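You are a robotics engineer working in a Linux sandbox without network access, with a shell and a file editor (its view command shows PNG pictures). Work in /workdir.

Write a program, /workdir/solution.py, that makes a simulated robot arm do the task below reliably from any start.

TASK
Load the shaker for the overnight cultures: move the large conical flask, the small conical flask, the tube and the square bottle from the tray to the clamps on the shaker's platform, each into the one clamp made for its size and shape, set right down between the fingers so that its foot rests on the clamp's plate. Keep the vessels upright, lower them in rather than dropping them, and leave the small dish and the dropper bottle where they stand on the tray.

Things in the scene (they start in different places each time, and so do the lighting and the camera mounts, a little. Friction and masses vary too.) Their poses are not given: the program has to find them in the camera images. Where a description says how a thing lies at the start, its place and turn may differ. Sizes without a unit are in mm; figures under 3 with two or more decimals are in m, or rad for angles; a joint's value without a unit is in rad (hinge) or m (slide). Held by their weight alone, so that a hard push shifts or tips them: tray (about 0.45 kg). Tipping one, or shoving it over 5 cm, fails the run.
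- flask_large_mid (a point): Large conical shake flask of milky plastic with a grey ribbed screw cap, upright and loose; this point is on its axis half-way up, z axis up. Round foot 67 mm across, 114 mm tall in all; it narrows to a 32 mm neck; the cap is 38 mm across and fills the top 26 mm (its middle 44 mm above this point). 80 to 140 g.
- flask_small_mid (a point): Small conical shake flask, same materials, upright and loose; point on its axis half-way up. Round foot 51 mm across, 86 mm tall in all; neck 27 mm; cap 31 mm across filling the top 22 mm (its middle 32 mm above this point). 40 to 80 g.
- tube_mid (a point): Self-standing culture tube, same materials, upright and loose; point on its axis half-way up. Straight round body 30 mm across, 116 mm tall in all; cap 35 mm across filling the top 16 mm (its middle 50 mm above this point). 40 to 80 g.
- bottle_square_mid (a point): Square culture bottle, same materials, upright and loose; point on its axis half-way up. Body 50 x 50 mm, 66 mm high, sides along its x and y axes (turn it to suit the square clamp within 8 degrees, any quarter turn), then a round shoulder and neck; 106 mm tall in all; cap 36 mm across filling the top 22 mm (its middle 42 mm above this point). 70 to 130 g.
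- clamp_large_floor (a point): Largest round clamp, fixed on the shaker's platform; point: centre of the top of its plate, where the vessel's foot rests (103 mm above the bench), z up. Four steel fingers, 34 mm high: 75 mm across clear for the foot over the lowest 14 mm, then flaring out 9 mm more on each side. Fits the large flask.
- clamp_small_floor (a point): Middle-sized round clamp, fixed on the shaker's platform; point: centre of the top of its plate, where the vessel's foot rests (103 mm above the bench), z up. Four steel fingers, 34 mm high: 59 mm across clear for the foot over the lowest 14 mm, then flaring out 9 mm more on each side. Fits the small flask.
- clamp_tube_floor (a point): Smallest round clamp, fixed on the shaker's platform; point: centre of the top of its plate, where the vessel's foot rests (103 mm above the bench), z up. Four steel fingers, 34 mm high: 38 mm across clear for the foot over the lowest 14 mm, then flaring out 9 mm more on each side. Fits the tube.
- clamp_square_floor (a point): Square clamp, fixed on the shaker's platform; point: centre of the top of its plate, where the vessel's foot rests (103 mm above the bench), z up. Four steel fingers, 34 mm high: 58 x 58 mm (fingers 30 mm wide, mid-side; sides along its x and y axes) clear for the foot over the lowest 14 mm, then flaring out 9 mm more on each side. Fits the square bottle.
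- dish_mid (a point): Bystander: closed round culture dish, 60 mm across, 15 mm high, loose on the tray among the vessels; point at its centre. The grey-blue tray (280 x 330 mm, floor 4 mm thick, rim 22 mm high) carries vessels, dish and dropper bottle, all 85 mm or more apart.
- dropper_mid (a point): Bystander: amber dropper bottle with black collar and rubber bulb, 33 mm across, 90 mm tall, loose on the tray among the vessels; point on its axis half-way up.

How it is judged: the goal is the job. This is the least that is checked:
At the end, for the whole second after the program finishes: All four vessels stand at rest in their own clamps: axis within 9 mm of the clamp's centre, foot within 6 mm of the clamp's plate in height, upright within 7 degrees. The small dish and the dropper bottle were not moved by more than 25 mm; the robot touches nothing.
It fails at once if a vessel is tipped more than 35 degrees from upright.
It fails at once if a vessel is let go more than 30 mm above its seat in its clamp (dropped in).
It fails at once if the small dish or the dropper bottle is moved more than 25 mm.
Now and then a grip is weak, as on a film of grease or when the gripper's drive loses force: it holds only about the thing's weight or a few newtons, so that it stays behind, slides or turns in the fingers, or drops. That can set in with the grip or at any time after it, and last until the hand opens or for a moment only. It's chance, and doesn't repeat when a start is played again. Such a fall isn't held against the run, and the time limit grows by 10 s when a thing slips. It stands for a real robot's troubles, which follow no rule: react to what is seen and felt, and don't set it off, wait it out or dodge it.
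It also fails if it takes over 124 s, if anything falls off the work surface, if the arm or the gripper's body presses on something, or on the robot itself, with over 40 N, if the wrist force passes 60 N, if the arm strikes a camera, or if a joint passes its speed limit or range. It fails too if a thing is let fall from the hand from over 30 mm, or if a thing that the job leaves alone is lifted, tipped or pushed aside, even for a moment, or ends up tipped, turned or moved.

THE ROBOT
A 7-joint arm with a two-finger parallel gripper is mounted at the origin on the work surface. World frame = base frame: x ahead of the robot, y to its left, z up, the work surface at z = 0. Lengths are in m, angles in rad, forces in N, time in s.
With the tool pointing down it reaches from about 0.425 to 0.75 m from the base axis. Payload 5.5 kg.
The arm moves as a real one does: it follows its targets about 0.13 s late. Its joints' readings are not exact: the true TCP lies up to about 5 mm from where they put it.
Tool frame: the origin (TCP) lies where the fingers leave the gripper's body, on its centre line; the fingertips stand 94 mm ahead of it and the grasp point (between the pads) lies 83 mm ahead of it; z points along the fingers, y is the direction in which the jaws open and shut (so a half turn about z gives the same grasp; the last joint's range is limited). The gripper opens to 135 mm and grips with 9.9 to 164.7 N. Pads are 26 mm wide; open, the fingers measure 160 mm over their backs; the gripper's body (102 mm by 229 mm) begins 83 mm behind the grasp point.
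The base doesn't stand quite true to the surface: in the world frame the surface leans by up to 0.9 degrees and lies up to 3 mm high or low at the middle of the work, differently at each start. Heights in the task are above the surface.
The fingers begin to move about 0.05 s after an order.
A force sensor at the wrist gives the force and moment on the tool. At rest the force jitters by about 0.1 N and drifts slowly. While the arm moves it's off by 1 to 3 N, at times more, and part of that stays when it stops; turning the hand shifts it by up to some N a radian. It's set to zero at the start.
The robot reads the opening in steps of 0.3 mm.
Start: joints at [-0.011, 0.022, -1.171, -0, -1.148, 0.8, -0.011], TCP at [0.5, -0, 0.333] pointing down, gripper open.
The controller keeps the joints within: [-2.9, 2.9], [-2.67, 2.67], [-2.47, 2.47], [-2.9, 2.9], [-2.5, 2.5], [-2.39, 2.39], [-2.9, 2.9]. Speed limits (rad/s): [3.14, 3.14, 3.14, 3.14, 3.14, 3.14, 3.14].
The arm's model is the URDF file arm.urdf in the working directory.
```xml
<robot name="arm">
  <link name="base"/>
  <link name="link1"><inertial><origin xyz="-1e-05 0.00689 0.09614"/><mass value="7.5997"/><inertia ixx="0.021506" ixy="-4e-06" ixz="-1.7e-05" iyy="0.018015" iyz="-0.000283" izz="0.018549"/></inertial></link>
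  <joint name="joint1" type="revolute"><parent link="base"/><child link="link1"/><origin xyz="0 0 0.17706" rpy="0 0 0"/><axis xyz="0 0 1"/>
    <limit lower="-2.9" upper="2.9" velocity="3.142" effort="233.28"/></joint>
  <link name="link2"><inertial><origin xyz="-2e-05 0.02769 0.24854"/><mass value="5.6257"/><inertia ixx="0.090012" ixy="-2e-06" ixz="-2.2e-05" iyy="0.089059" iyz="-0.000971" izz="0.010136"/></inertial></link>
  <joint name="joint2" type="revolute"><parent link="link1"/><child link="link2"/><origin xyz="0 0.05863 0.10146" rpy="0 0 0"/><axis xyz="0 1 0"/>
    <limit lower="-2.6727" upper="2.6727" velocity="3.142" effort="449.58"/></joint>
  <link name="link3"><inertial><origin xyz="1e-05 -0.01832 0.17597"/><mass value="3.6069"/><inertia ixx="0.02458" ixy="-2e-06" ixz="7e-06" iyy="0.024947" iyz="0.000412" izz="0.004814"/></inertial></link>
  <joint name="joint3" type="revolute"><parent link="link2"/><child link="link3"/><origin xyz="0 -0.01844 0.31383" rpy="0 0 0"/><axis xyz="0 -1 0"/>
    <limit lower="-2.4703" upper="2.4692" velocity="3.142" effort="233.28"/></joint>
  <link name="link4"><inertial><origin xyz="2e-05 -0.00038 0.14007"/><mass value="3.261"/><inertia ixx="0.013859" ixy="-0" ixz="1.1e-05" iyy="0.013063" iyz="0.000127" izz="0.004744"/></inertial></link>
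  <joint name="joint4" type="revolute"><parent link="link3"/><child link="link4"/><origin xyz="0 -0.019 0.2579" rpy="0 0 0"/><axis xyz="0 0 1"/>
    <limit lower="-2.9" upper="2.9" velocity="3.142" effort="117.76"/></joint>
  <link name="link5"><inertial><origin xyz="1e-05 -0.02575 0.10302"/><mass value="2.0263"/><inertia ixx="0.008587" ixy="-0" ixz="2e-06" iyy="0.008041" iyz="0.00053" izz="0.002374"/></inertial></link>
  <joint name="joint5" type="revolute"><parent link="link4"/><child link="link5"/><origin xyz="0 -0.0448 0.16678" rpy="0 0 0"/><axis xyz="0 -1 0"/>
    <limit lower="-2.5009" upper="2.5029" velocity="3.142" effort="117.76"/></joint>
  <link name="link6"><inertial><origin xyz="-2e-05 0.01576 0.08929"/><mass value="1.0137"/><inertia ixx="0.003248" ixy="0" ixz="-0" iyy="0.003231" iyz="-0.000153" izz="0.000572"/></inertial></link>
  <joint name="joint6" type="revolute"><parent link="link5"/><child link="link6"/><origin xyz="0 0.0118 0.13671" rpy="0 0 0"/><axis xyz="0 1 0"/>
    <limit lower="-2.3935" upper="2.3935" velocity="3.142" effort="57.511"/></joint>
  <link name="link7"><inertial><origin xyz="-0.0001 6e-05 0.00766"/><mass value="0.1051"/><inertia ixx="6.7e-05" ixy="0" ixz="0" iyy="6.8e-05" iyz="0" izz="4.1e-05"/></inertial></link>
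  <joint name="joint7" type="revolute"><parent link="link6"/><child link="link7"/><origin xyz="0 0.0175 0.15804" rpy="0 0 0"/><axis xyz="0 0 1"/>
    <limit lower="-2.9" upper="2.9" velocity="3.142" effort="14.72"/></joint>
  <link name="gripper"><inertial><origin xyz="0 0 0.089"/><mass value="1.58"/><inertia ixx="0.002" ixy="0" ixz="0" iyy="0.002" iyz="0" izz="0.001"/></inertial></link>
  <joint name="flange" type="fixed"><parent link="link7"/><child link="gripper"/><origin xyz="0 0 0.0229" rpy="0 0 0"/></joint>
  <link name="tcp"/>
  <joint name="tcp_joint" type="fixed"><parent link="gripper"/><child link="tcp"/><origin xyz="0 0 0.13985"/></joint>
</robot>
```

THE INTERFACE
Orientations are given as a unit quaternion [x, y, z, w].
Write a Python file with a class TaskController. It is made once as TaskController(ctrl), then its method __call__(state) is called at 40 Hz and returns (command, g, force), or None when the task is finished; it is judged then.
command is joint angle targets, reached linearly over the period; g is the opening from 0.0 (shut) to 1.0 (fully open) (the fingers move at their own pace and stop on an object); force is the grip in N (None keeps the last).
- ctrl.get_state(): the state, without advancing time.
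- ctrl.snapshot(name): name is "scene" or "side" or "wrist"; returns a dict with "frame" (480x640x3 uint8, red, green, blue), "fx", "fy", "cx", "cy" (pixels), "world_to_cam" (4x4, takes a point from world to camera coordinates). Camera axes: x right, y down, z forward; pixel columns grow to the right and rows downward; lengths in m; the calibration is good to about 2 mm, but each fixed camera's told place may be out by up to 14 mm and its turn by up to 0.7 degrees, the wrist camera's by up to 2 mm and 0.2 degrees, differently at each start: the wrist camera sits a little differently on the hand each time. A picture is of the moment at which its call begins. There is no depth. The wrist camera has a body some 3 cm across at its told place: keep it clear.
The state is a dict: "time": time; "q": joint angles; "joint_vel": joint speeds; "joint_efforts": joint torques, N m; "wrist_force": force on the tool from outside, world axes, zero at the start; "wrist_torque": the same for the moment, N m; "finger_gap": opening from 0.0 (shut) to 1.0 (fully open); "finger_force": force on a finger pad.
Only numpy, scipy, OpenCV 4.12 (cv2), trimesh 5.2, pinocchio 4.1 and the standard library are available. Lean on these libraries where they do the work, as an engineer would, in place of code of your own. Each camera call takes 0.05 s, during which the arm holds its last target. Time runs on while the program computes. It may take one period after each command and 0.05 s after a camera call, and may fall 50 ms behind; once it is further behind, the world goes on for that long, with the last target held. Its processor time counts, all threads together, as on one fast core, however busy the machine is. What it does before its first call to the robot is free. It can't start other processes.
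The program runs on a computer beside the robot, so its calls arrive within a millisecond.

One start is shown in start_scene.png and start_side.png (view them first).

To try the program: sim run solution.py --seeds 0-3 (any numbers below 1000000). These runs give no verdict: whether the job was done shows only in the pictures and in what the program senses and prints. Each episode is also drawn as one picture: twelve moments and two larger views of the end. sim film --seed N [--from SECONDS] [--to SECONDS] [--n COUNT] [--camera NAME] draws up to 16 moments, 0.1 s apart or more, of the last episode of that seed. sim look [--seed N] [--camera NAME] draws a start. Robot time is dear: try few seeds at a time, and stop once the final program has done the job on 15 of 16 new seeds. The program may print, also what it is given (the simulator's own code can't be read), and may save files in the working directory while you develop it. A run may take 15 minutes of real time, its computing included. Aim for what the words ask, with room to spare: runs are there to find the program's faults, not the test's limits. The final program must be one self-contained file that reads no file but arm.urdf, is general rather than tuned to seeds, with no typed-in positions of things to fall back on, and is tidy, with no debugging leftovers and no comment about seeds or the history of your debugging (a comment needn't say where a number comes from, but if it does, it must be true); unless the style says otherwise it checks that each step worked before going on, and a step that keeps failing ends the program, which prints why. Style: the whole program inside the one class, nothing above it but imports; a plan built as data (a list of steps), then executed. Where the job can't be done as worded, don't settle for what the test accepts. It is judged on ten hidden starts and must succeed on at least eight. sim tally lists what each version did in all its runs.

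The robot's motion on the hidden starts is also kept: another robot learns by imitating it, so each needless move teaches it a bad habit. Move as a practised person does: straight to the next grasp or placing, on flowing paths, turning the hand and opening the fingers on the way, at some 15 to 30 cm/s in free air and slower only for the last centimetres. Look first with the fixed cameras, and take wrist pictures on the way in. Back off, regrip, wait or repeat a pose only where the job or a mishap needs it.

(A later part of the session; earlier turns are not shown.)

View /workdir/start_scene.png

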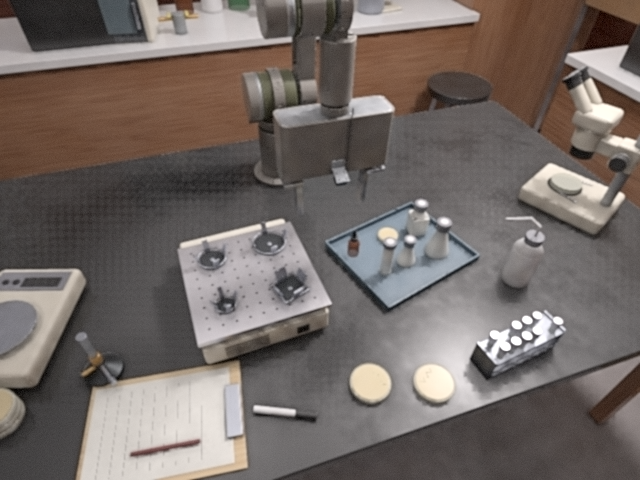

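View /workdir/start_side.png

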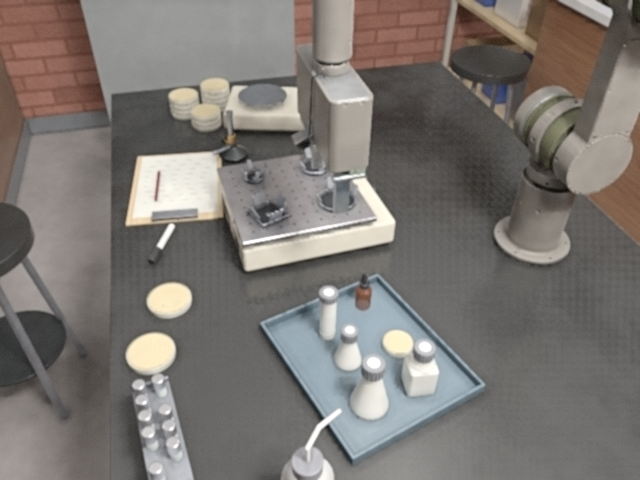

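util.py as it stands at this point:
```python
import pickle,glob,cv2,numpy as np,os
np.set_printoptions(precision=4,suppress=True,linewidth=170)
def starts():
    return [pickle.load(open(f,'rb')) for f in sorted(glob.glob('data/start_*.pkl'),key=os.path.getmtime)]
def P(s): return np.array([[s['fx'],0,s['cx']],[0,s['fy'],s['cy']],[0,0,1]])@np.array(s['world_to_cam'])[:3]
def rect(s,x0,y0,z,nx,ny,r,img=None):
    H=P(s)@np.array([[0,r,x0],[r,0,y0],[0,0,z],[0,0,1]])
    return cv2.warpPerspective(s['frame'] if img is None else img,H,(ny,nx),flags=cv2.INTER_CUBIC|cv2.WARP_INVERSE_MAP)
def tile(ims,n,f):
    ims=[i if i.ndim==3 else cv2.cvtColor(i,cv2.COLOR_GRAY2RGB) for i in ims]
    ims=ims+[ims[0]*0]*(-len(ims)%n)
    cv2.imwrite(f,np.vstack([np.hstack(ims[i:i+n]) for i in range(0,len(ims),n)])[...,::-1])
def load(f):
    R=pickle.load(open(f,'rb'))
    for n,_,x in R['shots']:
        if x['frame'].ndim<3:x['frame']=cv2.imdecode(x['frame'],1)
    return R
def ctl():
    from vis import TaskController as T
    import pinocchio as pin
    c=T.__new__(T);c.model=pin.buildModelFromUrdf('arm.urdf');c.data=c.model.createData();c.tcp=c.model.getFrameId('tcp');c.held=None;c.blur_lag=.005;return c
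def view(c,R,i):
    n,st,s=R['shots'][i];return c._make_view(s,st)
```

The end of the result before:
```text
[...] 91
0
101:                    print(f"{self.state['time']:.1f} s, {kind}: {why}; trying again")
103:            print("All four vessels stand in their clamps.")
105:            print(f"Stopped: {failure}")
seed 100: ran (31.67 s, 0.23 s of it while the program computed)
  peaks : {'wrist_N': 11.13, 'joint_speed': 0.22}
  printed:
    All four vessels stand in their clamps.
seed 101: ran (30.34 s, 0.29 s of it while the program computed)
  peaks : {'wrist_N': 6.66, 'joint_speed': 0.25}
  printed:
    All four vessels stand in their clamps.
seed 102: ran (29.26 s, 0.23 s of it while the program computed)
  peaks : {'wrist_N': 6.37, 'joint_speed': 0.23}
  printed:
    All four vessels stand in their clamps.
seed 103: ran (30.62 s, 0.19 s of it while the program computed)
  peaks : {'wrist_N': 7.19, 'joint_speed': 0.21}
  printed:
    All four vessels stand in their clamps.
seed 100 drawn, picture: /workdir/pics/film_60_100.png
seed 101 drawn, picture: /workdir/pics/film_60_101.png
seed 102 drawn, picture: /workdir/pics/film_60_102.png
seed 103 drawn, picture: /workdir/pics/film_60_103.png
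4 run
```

```bash
cd /workdir; for r in 104-107 108-111; do sim run solution.py --seeds $r | sed 's/(forces smoothed.*limit)//' | grep -v 'drawn\|printed'; done
cat > ends.py <<'E'
from util import *
import sys
ims=[]
for s in range(int(sys.argv[1]),int(sys.argv[2])+1):
    im=cv2.imread(max(glob.glob(f'pics/film_*_{s}.png'),key=os.path.getmtime))[675:,:,::-1]
    ims.append(cv2.putText(cv2.resize(im,(960,360),interpolation=3),str(s),(5,350),0,1,(255,0,0),2))
tile(ims,2,sys.argv[3])
E
python3 ends.py 100 107 pics/a.png
```

View /workdir/pics/a.png

```text
seed 104: ran (30.17 s, 0.28 s of it while the program computed)
  peaks : {'wrist_N': 8.35, 'joint_speed': 0.2}
    9.2 s, square bottle: the grip is weak; trying again
    All four vessels stand in their clamps.
seed 105: ran (31.73 s, 0.41 s of it while the program computed)
  peaks : {'wrist_N': 6.46, 'joint_speed': 0.2}
    11.4 s, large flask: the grip is weak; trying again
    All four vessels stand in their clamps.
seed 106: ran (29.94 s, 0.24 s of it while the program computed)
  peaks : {'wrist_N': 7.07, 'joint_speed': 0.25}
    All four vessels stand in their clamps.
seed 107: ran (36.69 s, 0.34 s of it while the program computed)
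  peaks : {'wrist_N': 7.86, 'joint_speed': 0.25}
    26.8 s, small flask: the grip is weak; trying again
    29.0 s, small flask: the grip is weak; trying again
    All four vessels stand in their clamps.
4 run
seed 108: ran (28.89 s, 0.24 s of it while the program computed)
  peaks : {'wrist_N': 7.48, 'joint_speed': 0.22}
    All four vessels stand in their clamps.
seed 109: ran (33.44 s, 0.24 s of it while the program computed)
  peaks : {'wrist_N': 17.06, 'joint_speed': 0.22}
    18.3 s, square bottle: the grip is weak; trying again
    19.9 s, square bottle: the grip is weak; trying again
    All four vessels stand in their clamps.
seed 110: ran (28.42 s, 0.22 s of it while the program computed)
  peaks : {'wrist_N': 9.2, 'joint_speed': 0.23}
    All four vessels stand in their clamps.
seed 111: ran (32.16 s, 0.23 s of it while the program computed)
  peaks : {'wrist_N': 6.52, 'joint_speed': 0.25}
    All four vessels stand in their clamps.
4 run
```

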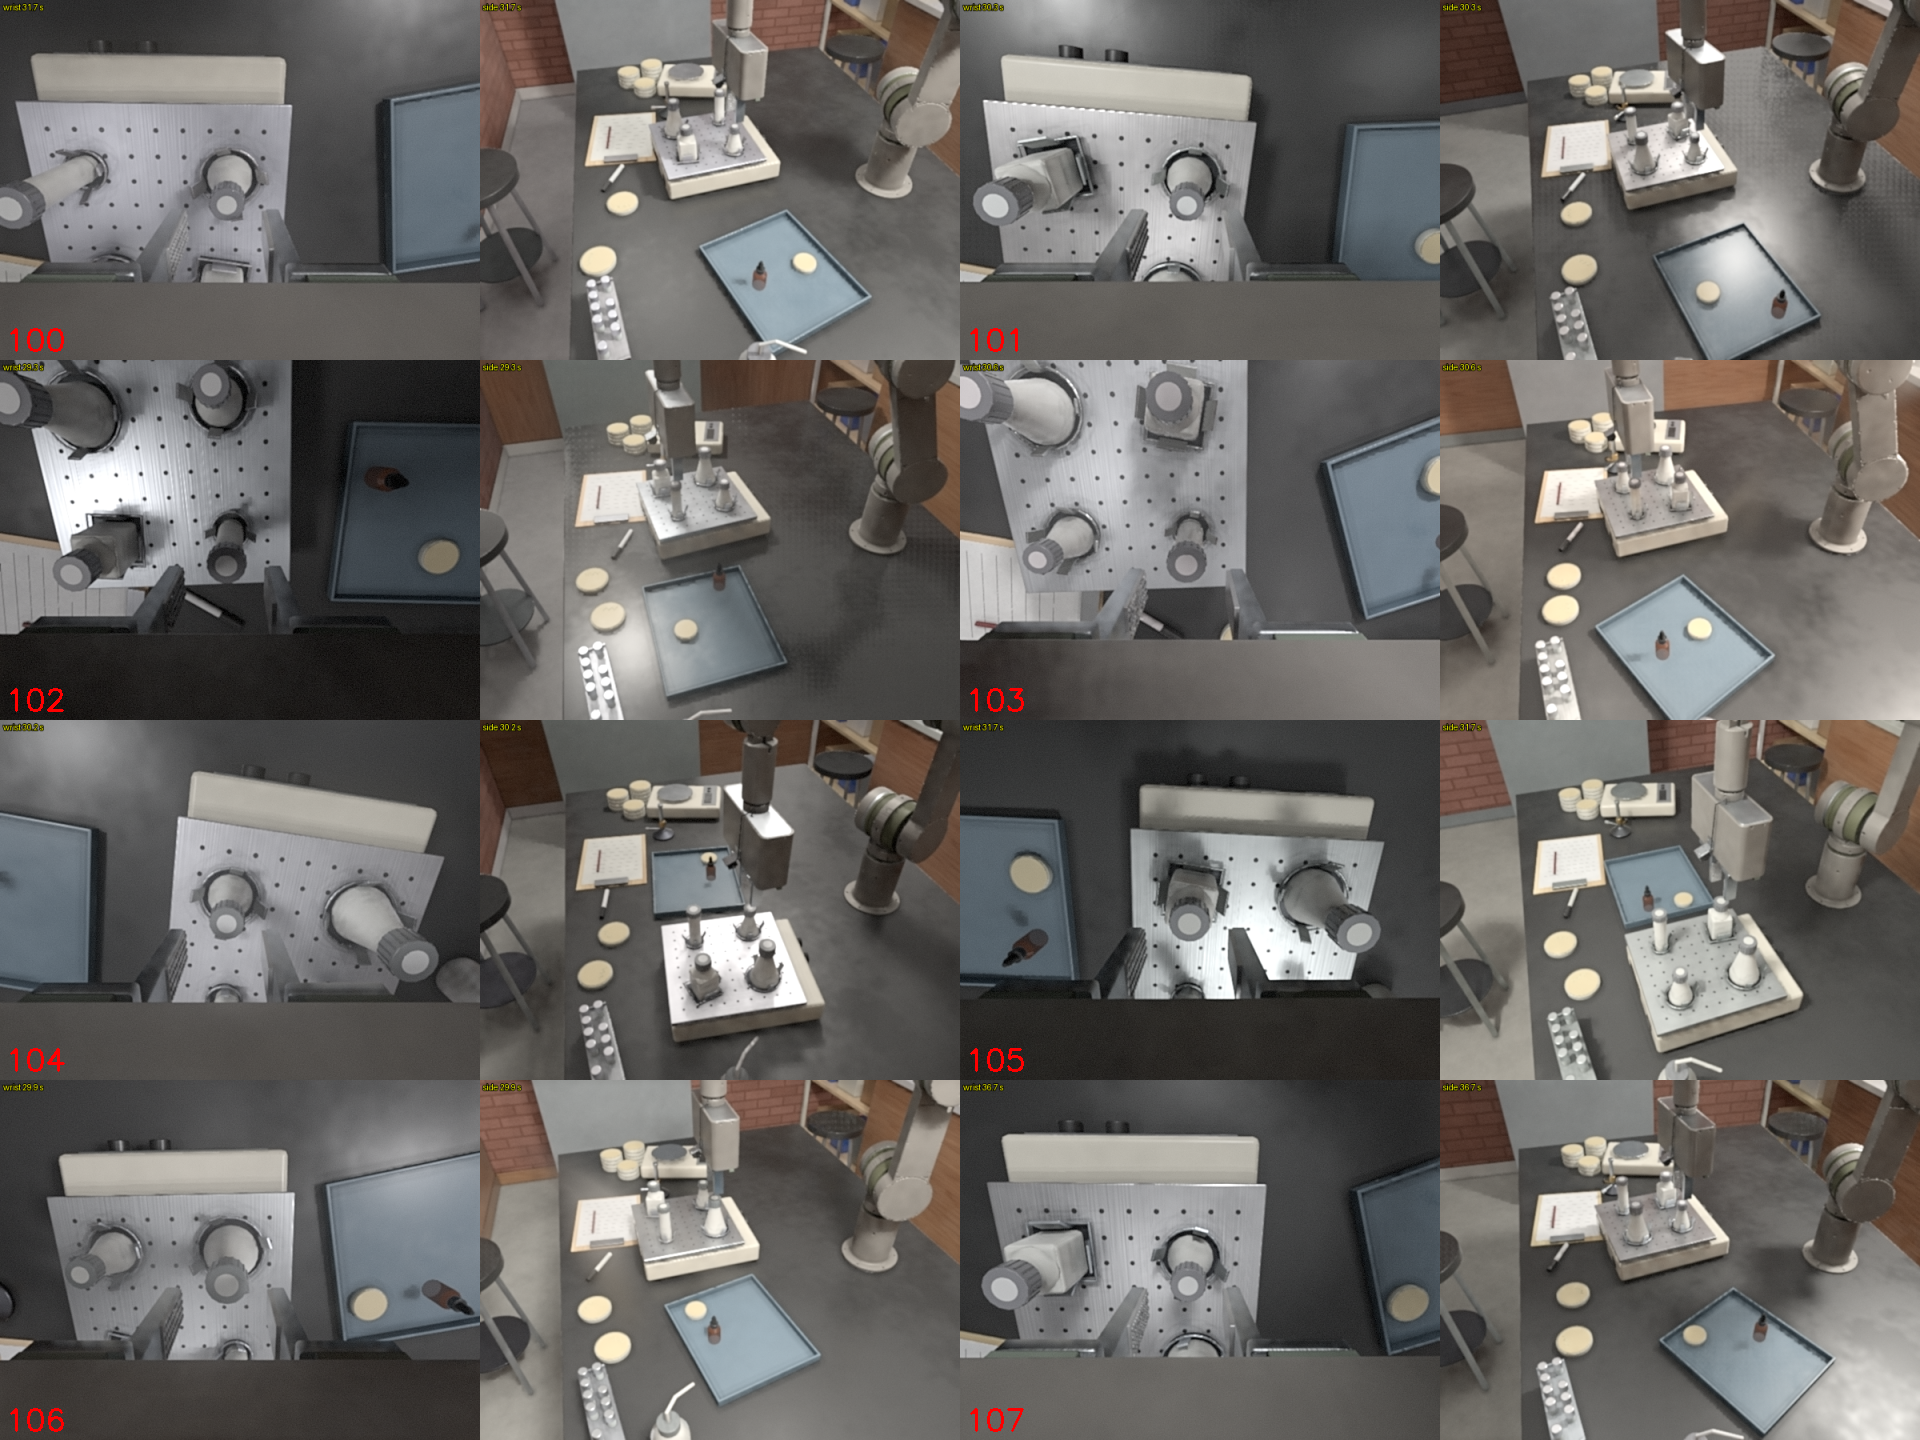

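```bash
cd /workdir; sim run solution.py --seeds 112-115 | sed 's/(forces smoothed.*limit)//' | grep -v 'drawn\|printed'; python3 ends.py 108 115 pics/a.png; f=$(sim film --seed 109 --from 17.9 --to 22 --n 16 --camera wrist | grep -o '/workdir.*png'); cp $f pics/b.png; sim tally | tail -8 | cut -c1-250
```

View /workdir/pics/a.png

View /workdir/pics/b.png

```text
seed 112: ran (28.85 s, 0.2 s of it while the program computed)
  peaks : {'wrist_N': 5.76, 'joint_speed': 0.32}
    All four vessels stand in their clamps.
seed 113: ran (26.47 s, 0.24 s of it while the program computed)
  peaks : {'wrist_N': 6.83, 'joint_speed': 0.26}
    All four vessels stand in their clamps.
seed 114: ran (30.96 s, 0.23 s of it while the program computed)
  peaks : {'wrist_N': 8.89, 'joint_speed': 0.22}
    9.9 s, square bottle: the wrist camera has not seen the target; trying again
    All four vessels stand in their clamps.
seed 115: ran (30.27 s, 0.22 s of it while the program computed)
  peaks : {'wrist_N': 6.89, 'joint_speed': 0.23}
    22.7 s, tube: the grip is weak; trying again
    All four vessels stand in their clamps.
4 run
version 6, dev.py: 7 runs, on seeds 0-6; peak wrist force 15 N, highest fall 0 mm, largest shift of a thing to be left alone 0 mm
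version 7, fault.py: 1 runs, on seeds 7; peak wrist force 13 N, highest fall 0 mm, largest shift of a thing to be left alone 0 mm
version 8, fault.py: 1 runs, on seeds 8; peak wrist force 3 N, highest fall 0 mm, largest shift of a thing to be left alone 0 mm
version 9, fault.py: 1 runs, on seeds 8; peak wrist force 29 N, highest fall 0 mm, largest shift of a thing to be left alone 0 mm
version 10, dev.py: 6 runs, on seeds 9-14; peak wrist force 11 N, highest fall 0 mm, largest shift of a thing to be left alone 0 mm
version 11, fault.py: 1 runs, on seeds 11; peak wrist force 7 N, highest fall 0 mm, largest shift of a thing to be left alone 0 mm
version 12, dev.py: 3 runs, on seeds 15-17; peak wrist force 13 N, highest fall 0 mm, largest shift of a thing to be left alone 0 mm
version 13, solution.py as it stands: 16 runs, on seeds 100-115; peak wrist force 17 N, highest fall 0 mm, largest shift of a thing to be left alone 0 mm
```

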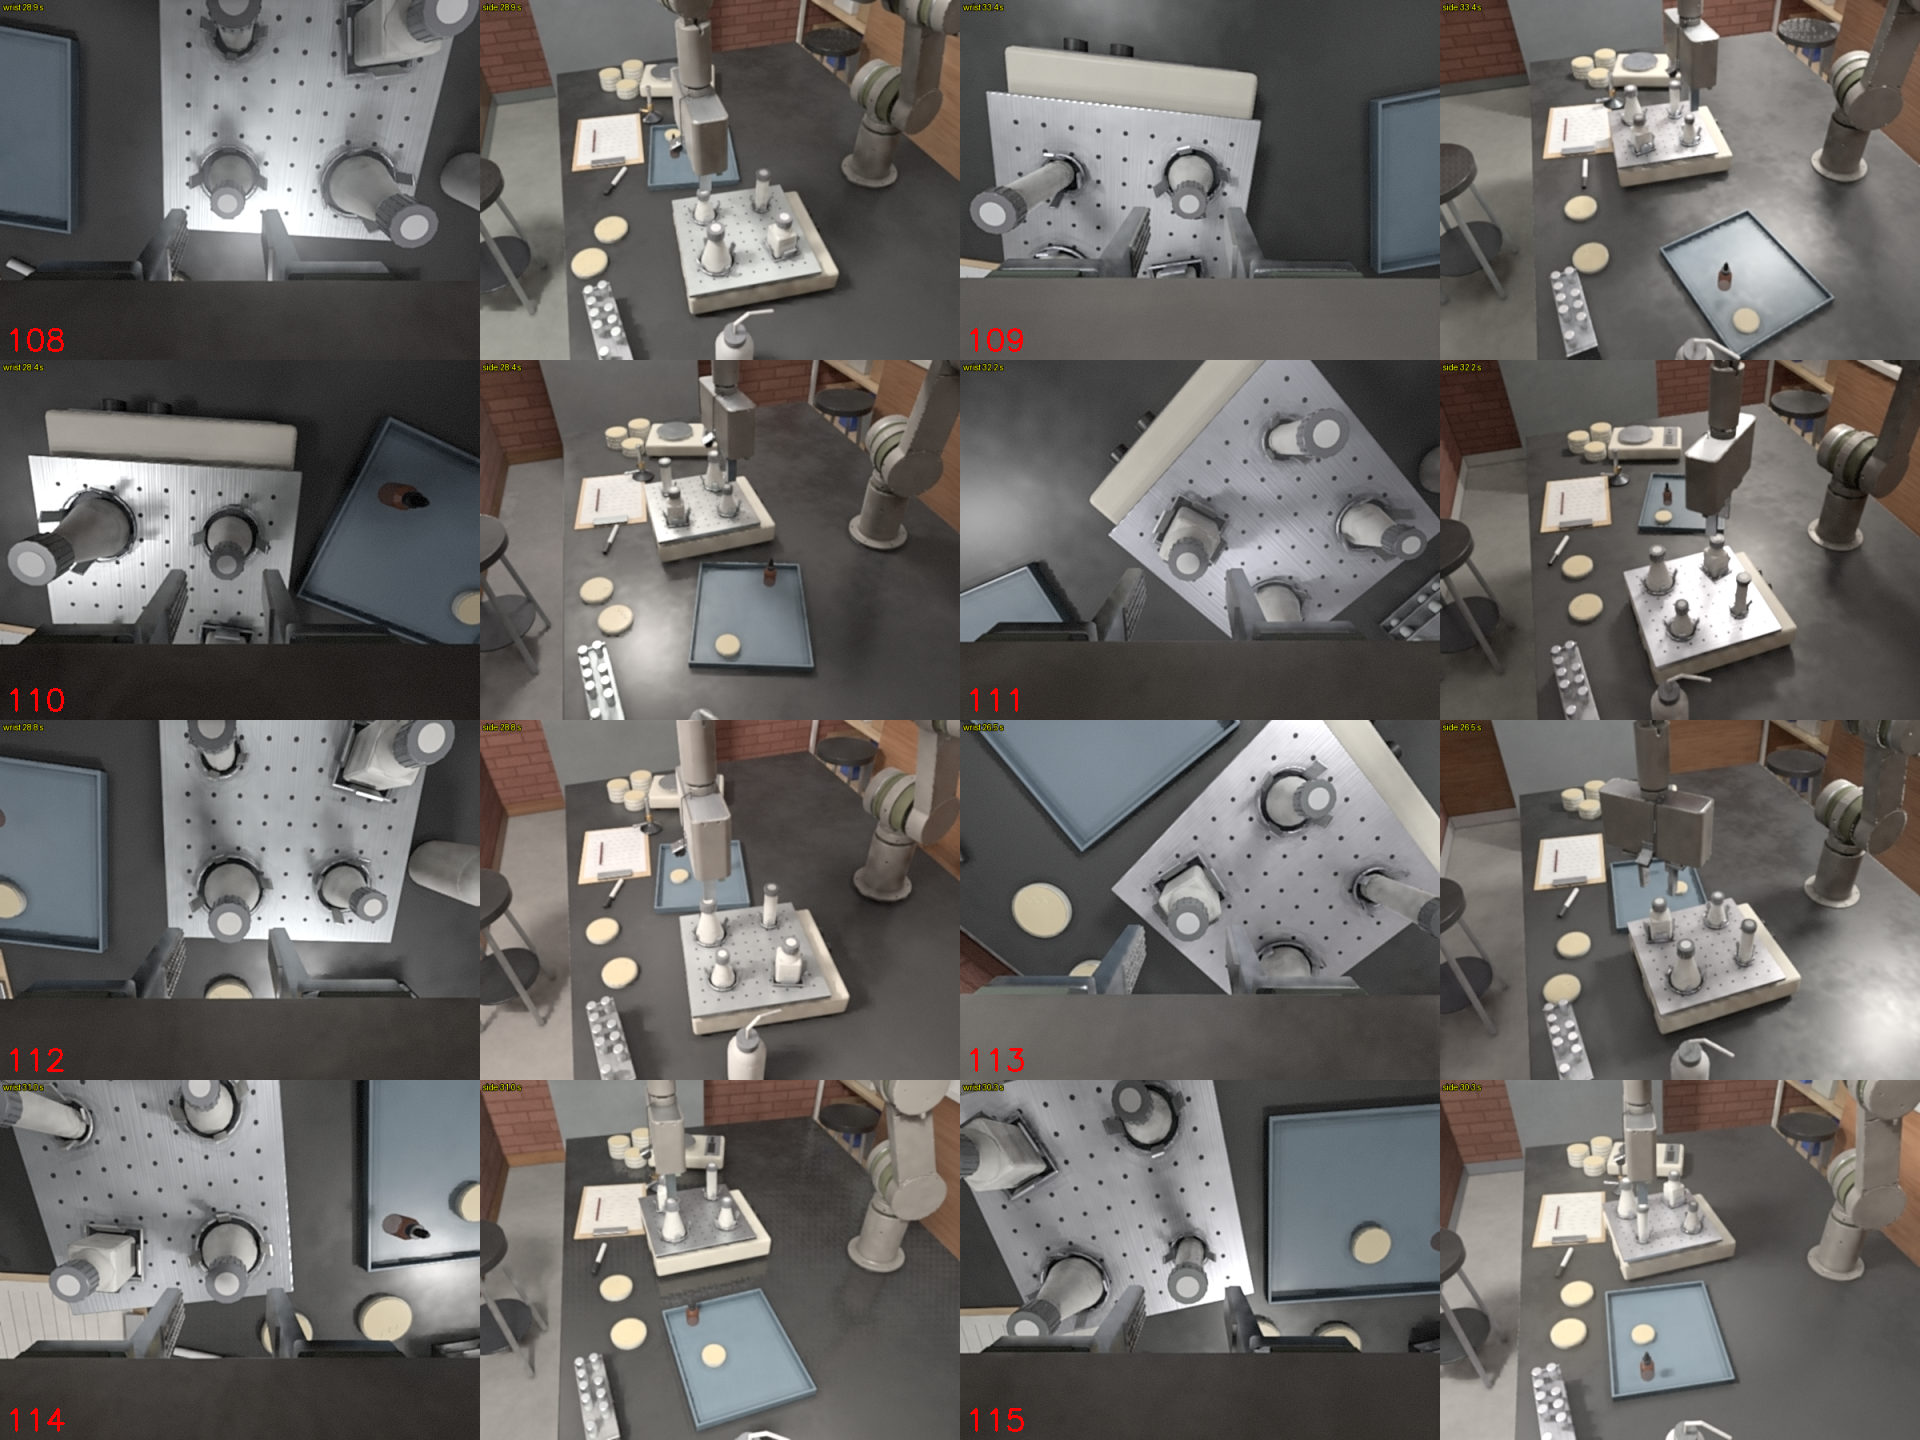

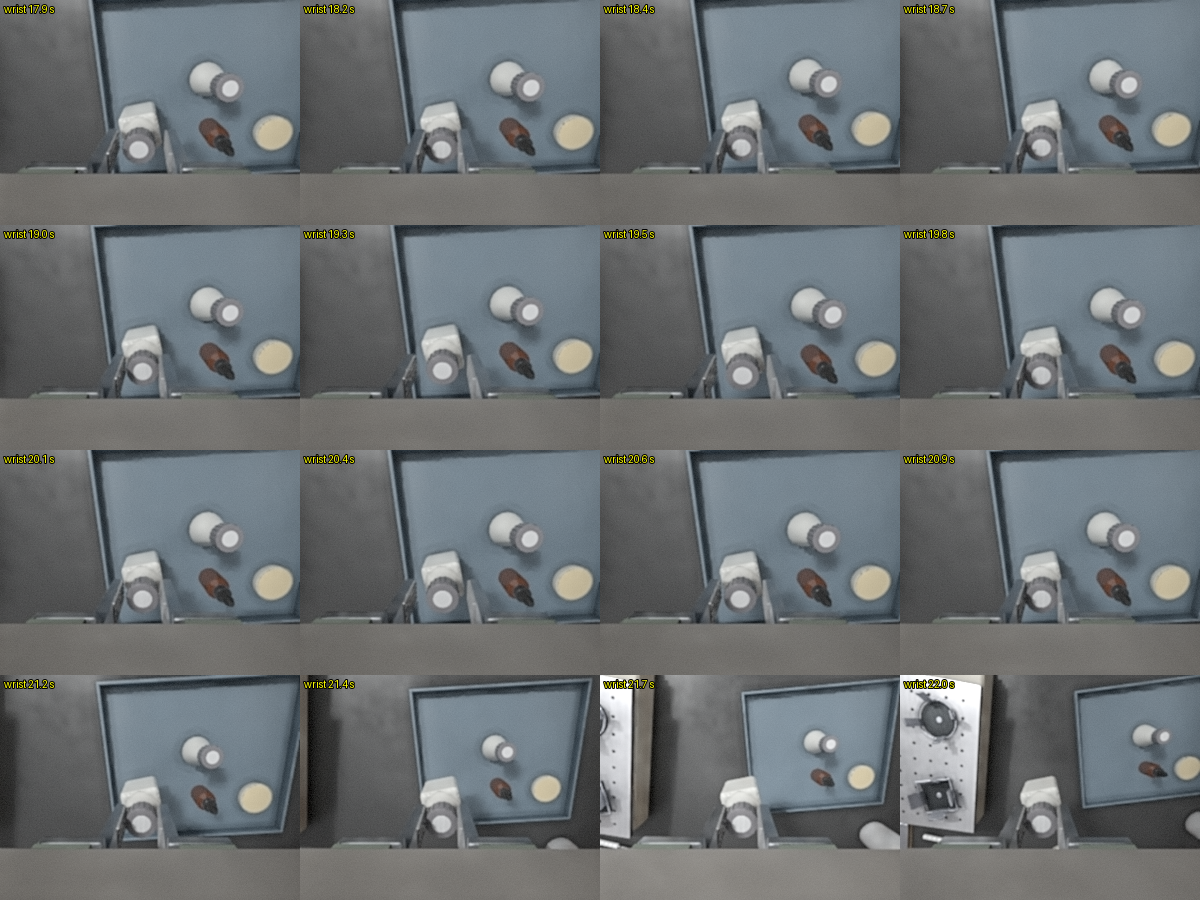

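```bash
cd /workdir; f=$(sim film --seed 114 --from 8.2 --to 11.5 --n 12 --camera wrist | grep -o '/workdir.*png'); cp $f pics/b.png; head -10 solution.py; grep -n '^[^ ]' solution.py | tail -3; sim tally | head -6 | cut -c1-200
```

View /workdir/pics/b.png

```text
import itertools
from types import SimpleNamespace

import cv2
import numpy as np
import pinocchio as pin
from scipy import interpolate, ndimage, optimize


class TaskController:
6:import pinocchio as pin
7:from scipy import interpolate, ndimage, optimize
10:class TaskController:
versions 1-1: 28 runs
version 2, dev.py: 1 runs, on seeds 0; peak wrist force 55 N, highest fall 0 mm, largest shift of a thing to be left alone 0 mm
version 3, dev.py: 2 runs, on seeds 0-1; peak wrist force 8 N, highest fall 0 mm, largest shift of a thing to be left alone 0 mm
version 4, dev.py: 4 runs, on seeds 0-3; peak wrist force 8 N, highest fall 0 mm, largest shift of a thing to be left alone 0 mm
version 5, dev.py: 1 runs, on seeds 0; peak wrist force 0 N, highest fall 0 mm, largest shift of a thing to be left alone 0 mm
version 6, dev.py: 7 runs, on seeds 0-6; peak wrist force 15 N, highest fall 0 mm, largest shift of a thing to be left alone 0 mm
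```

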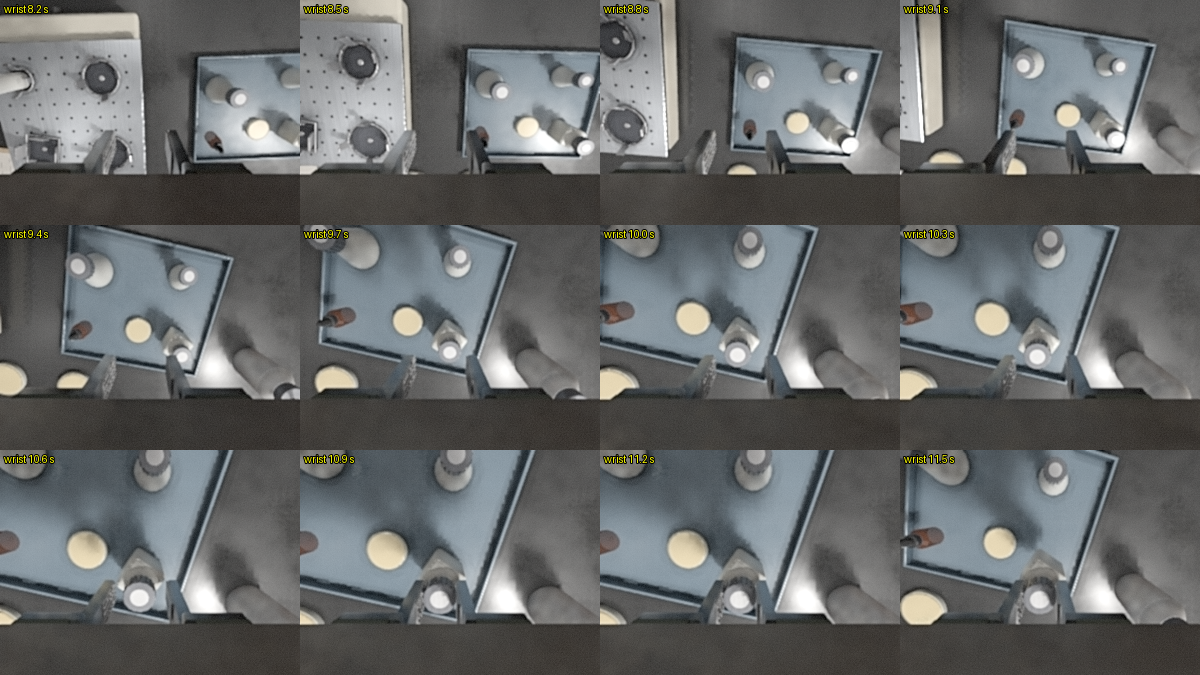

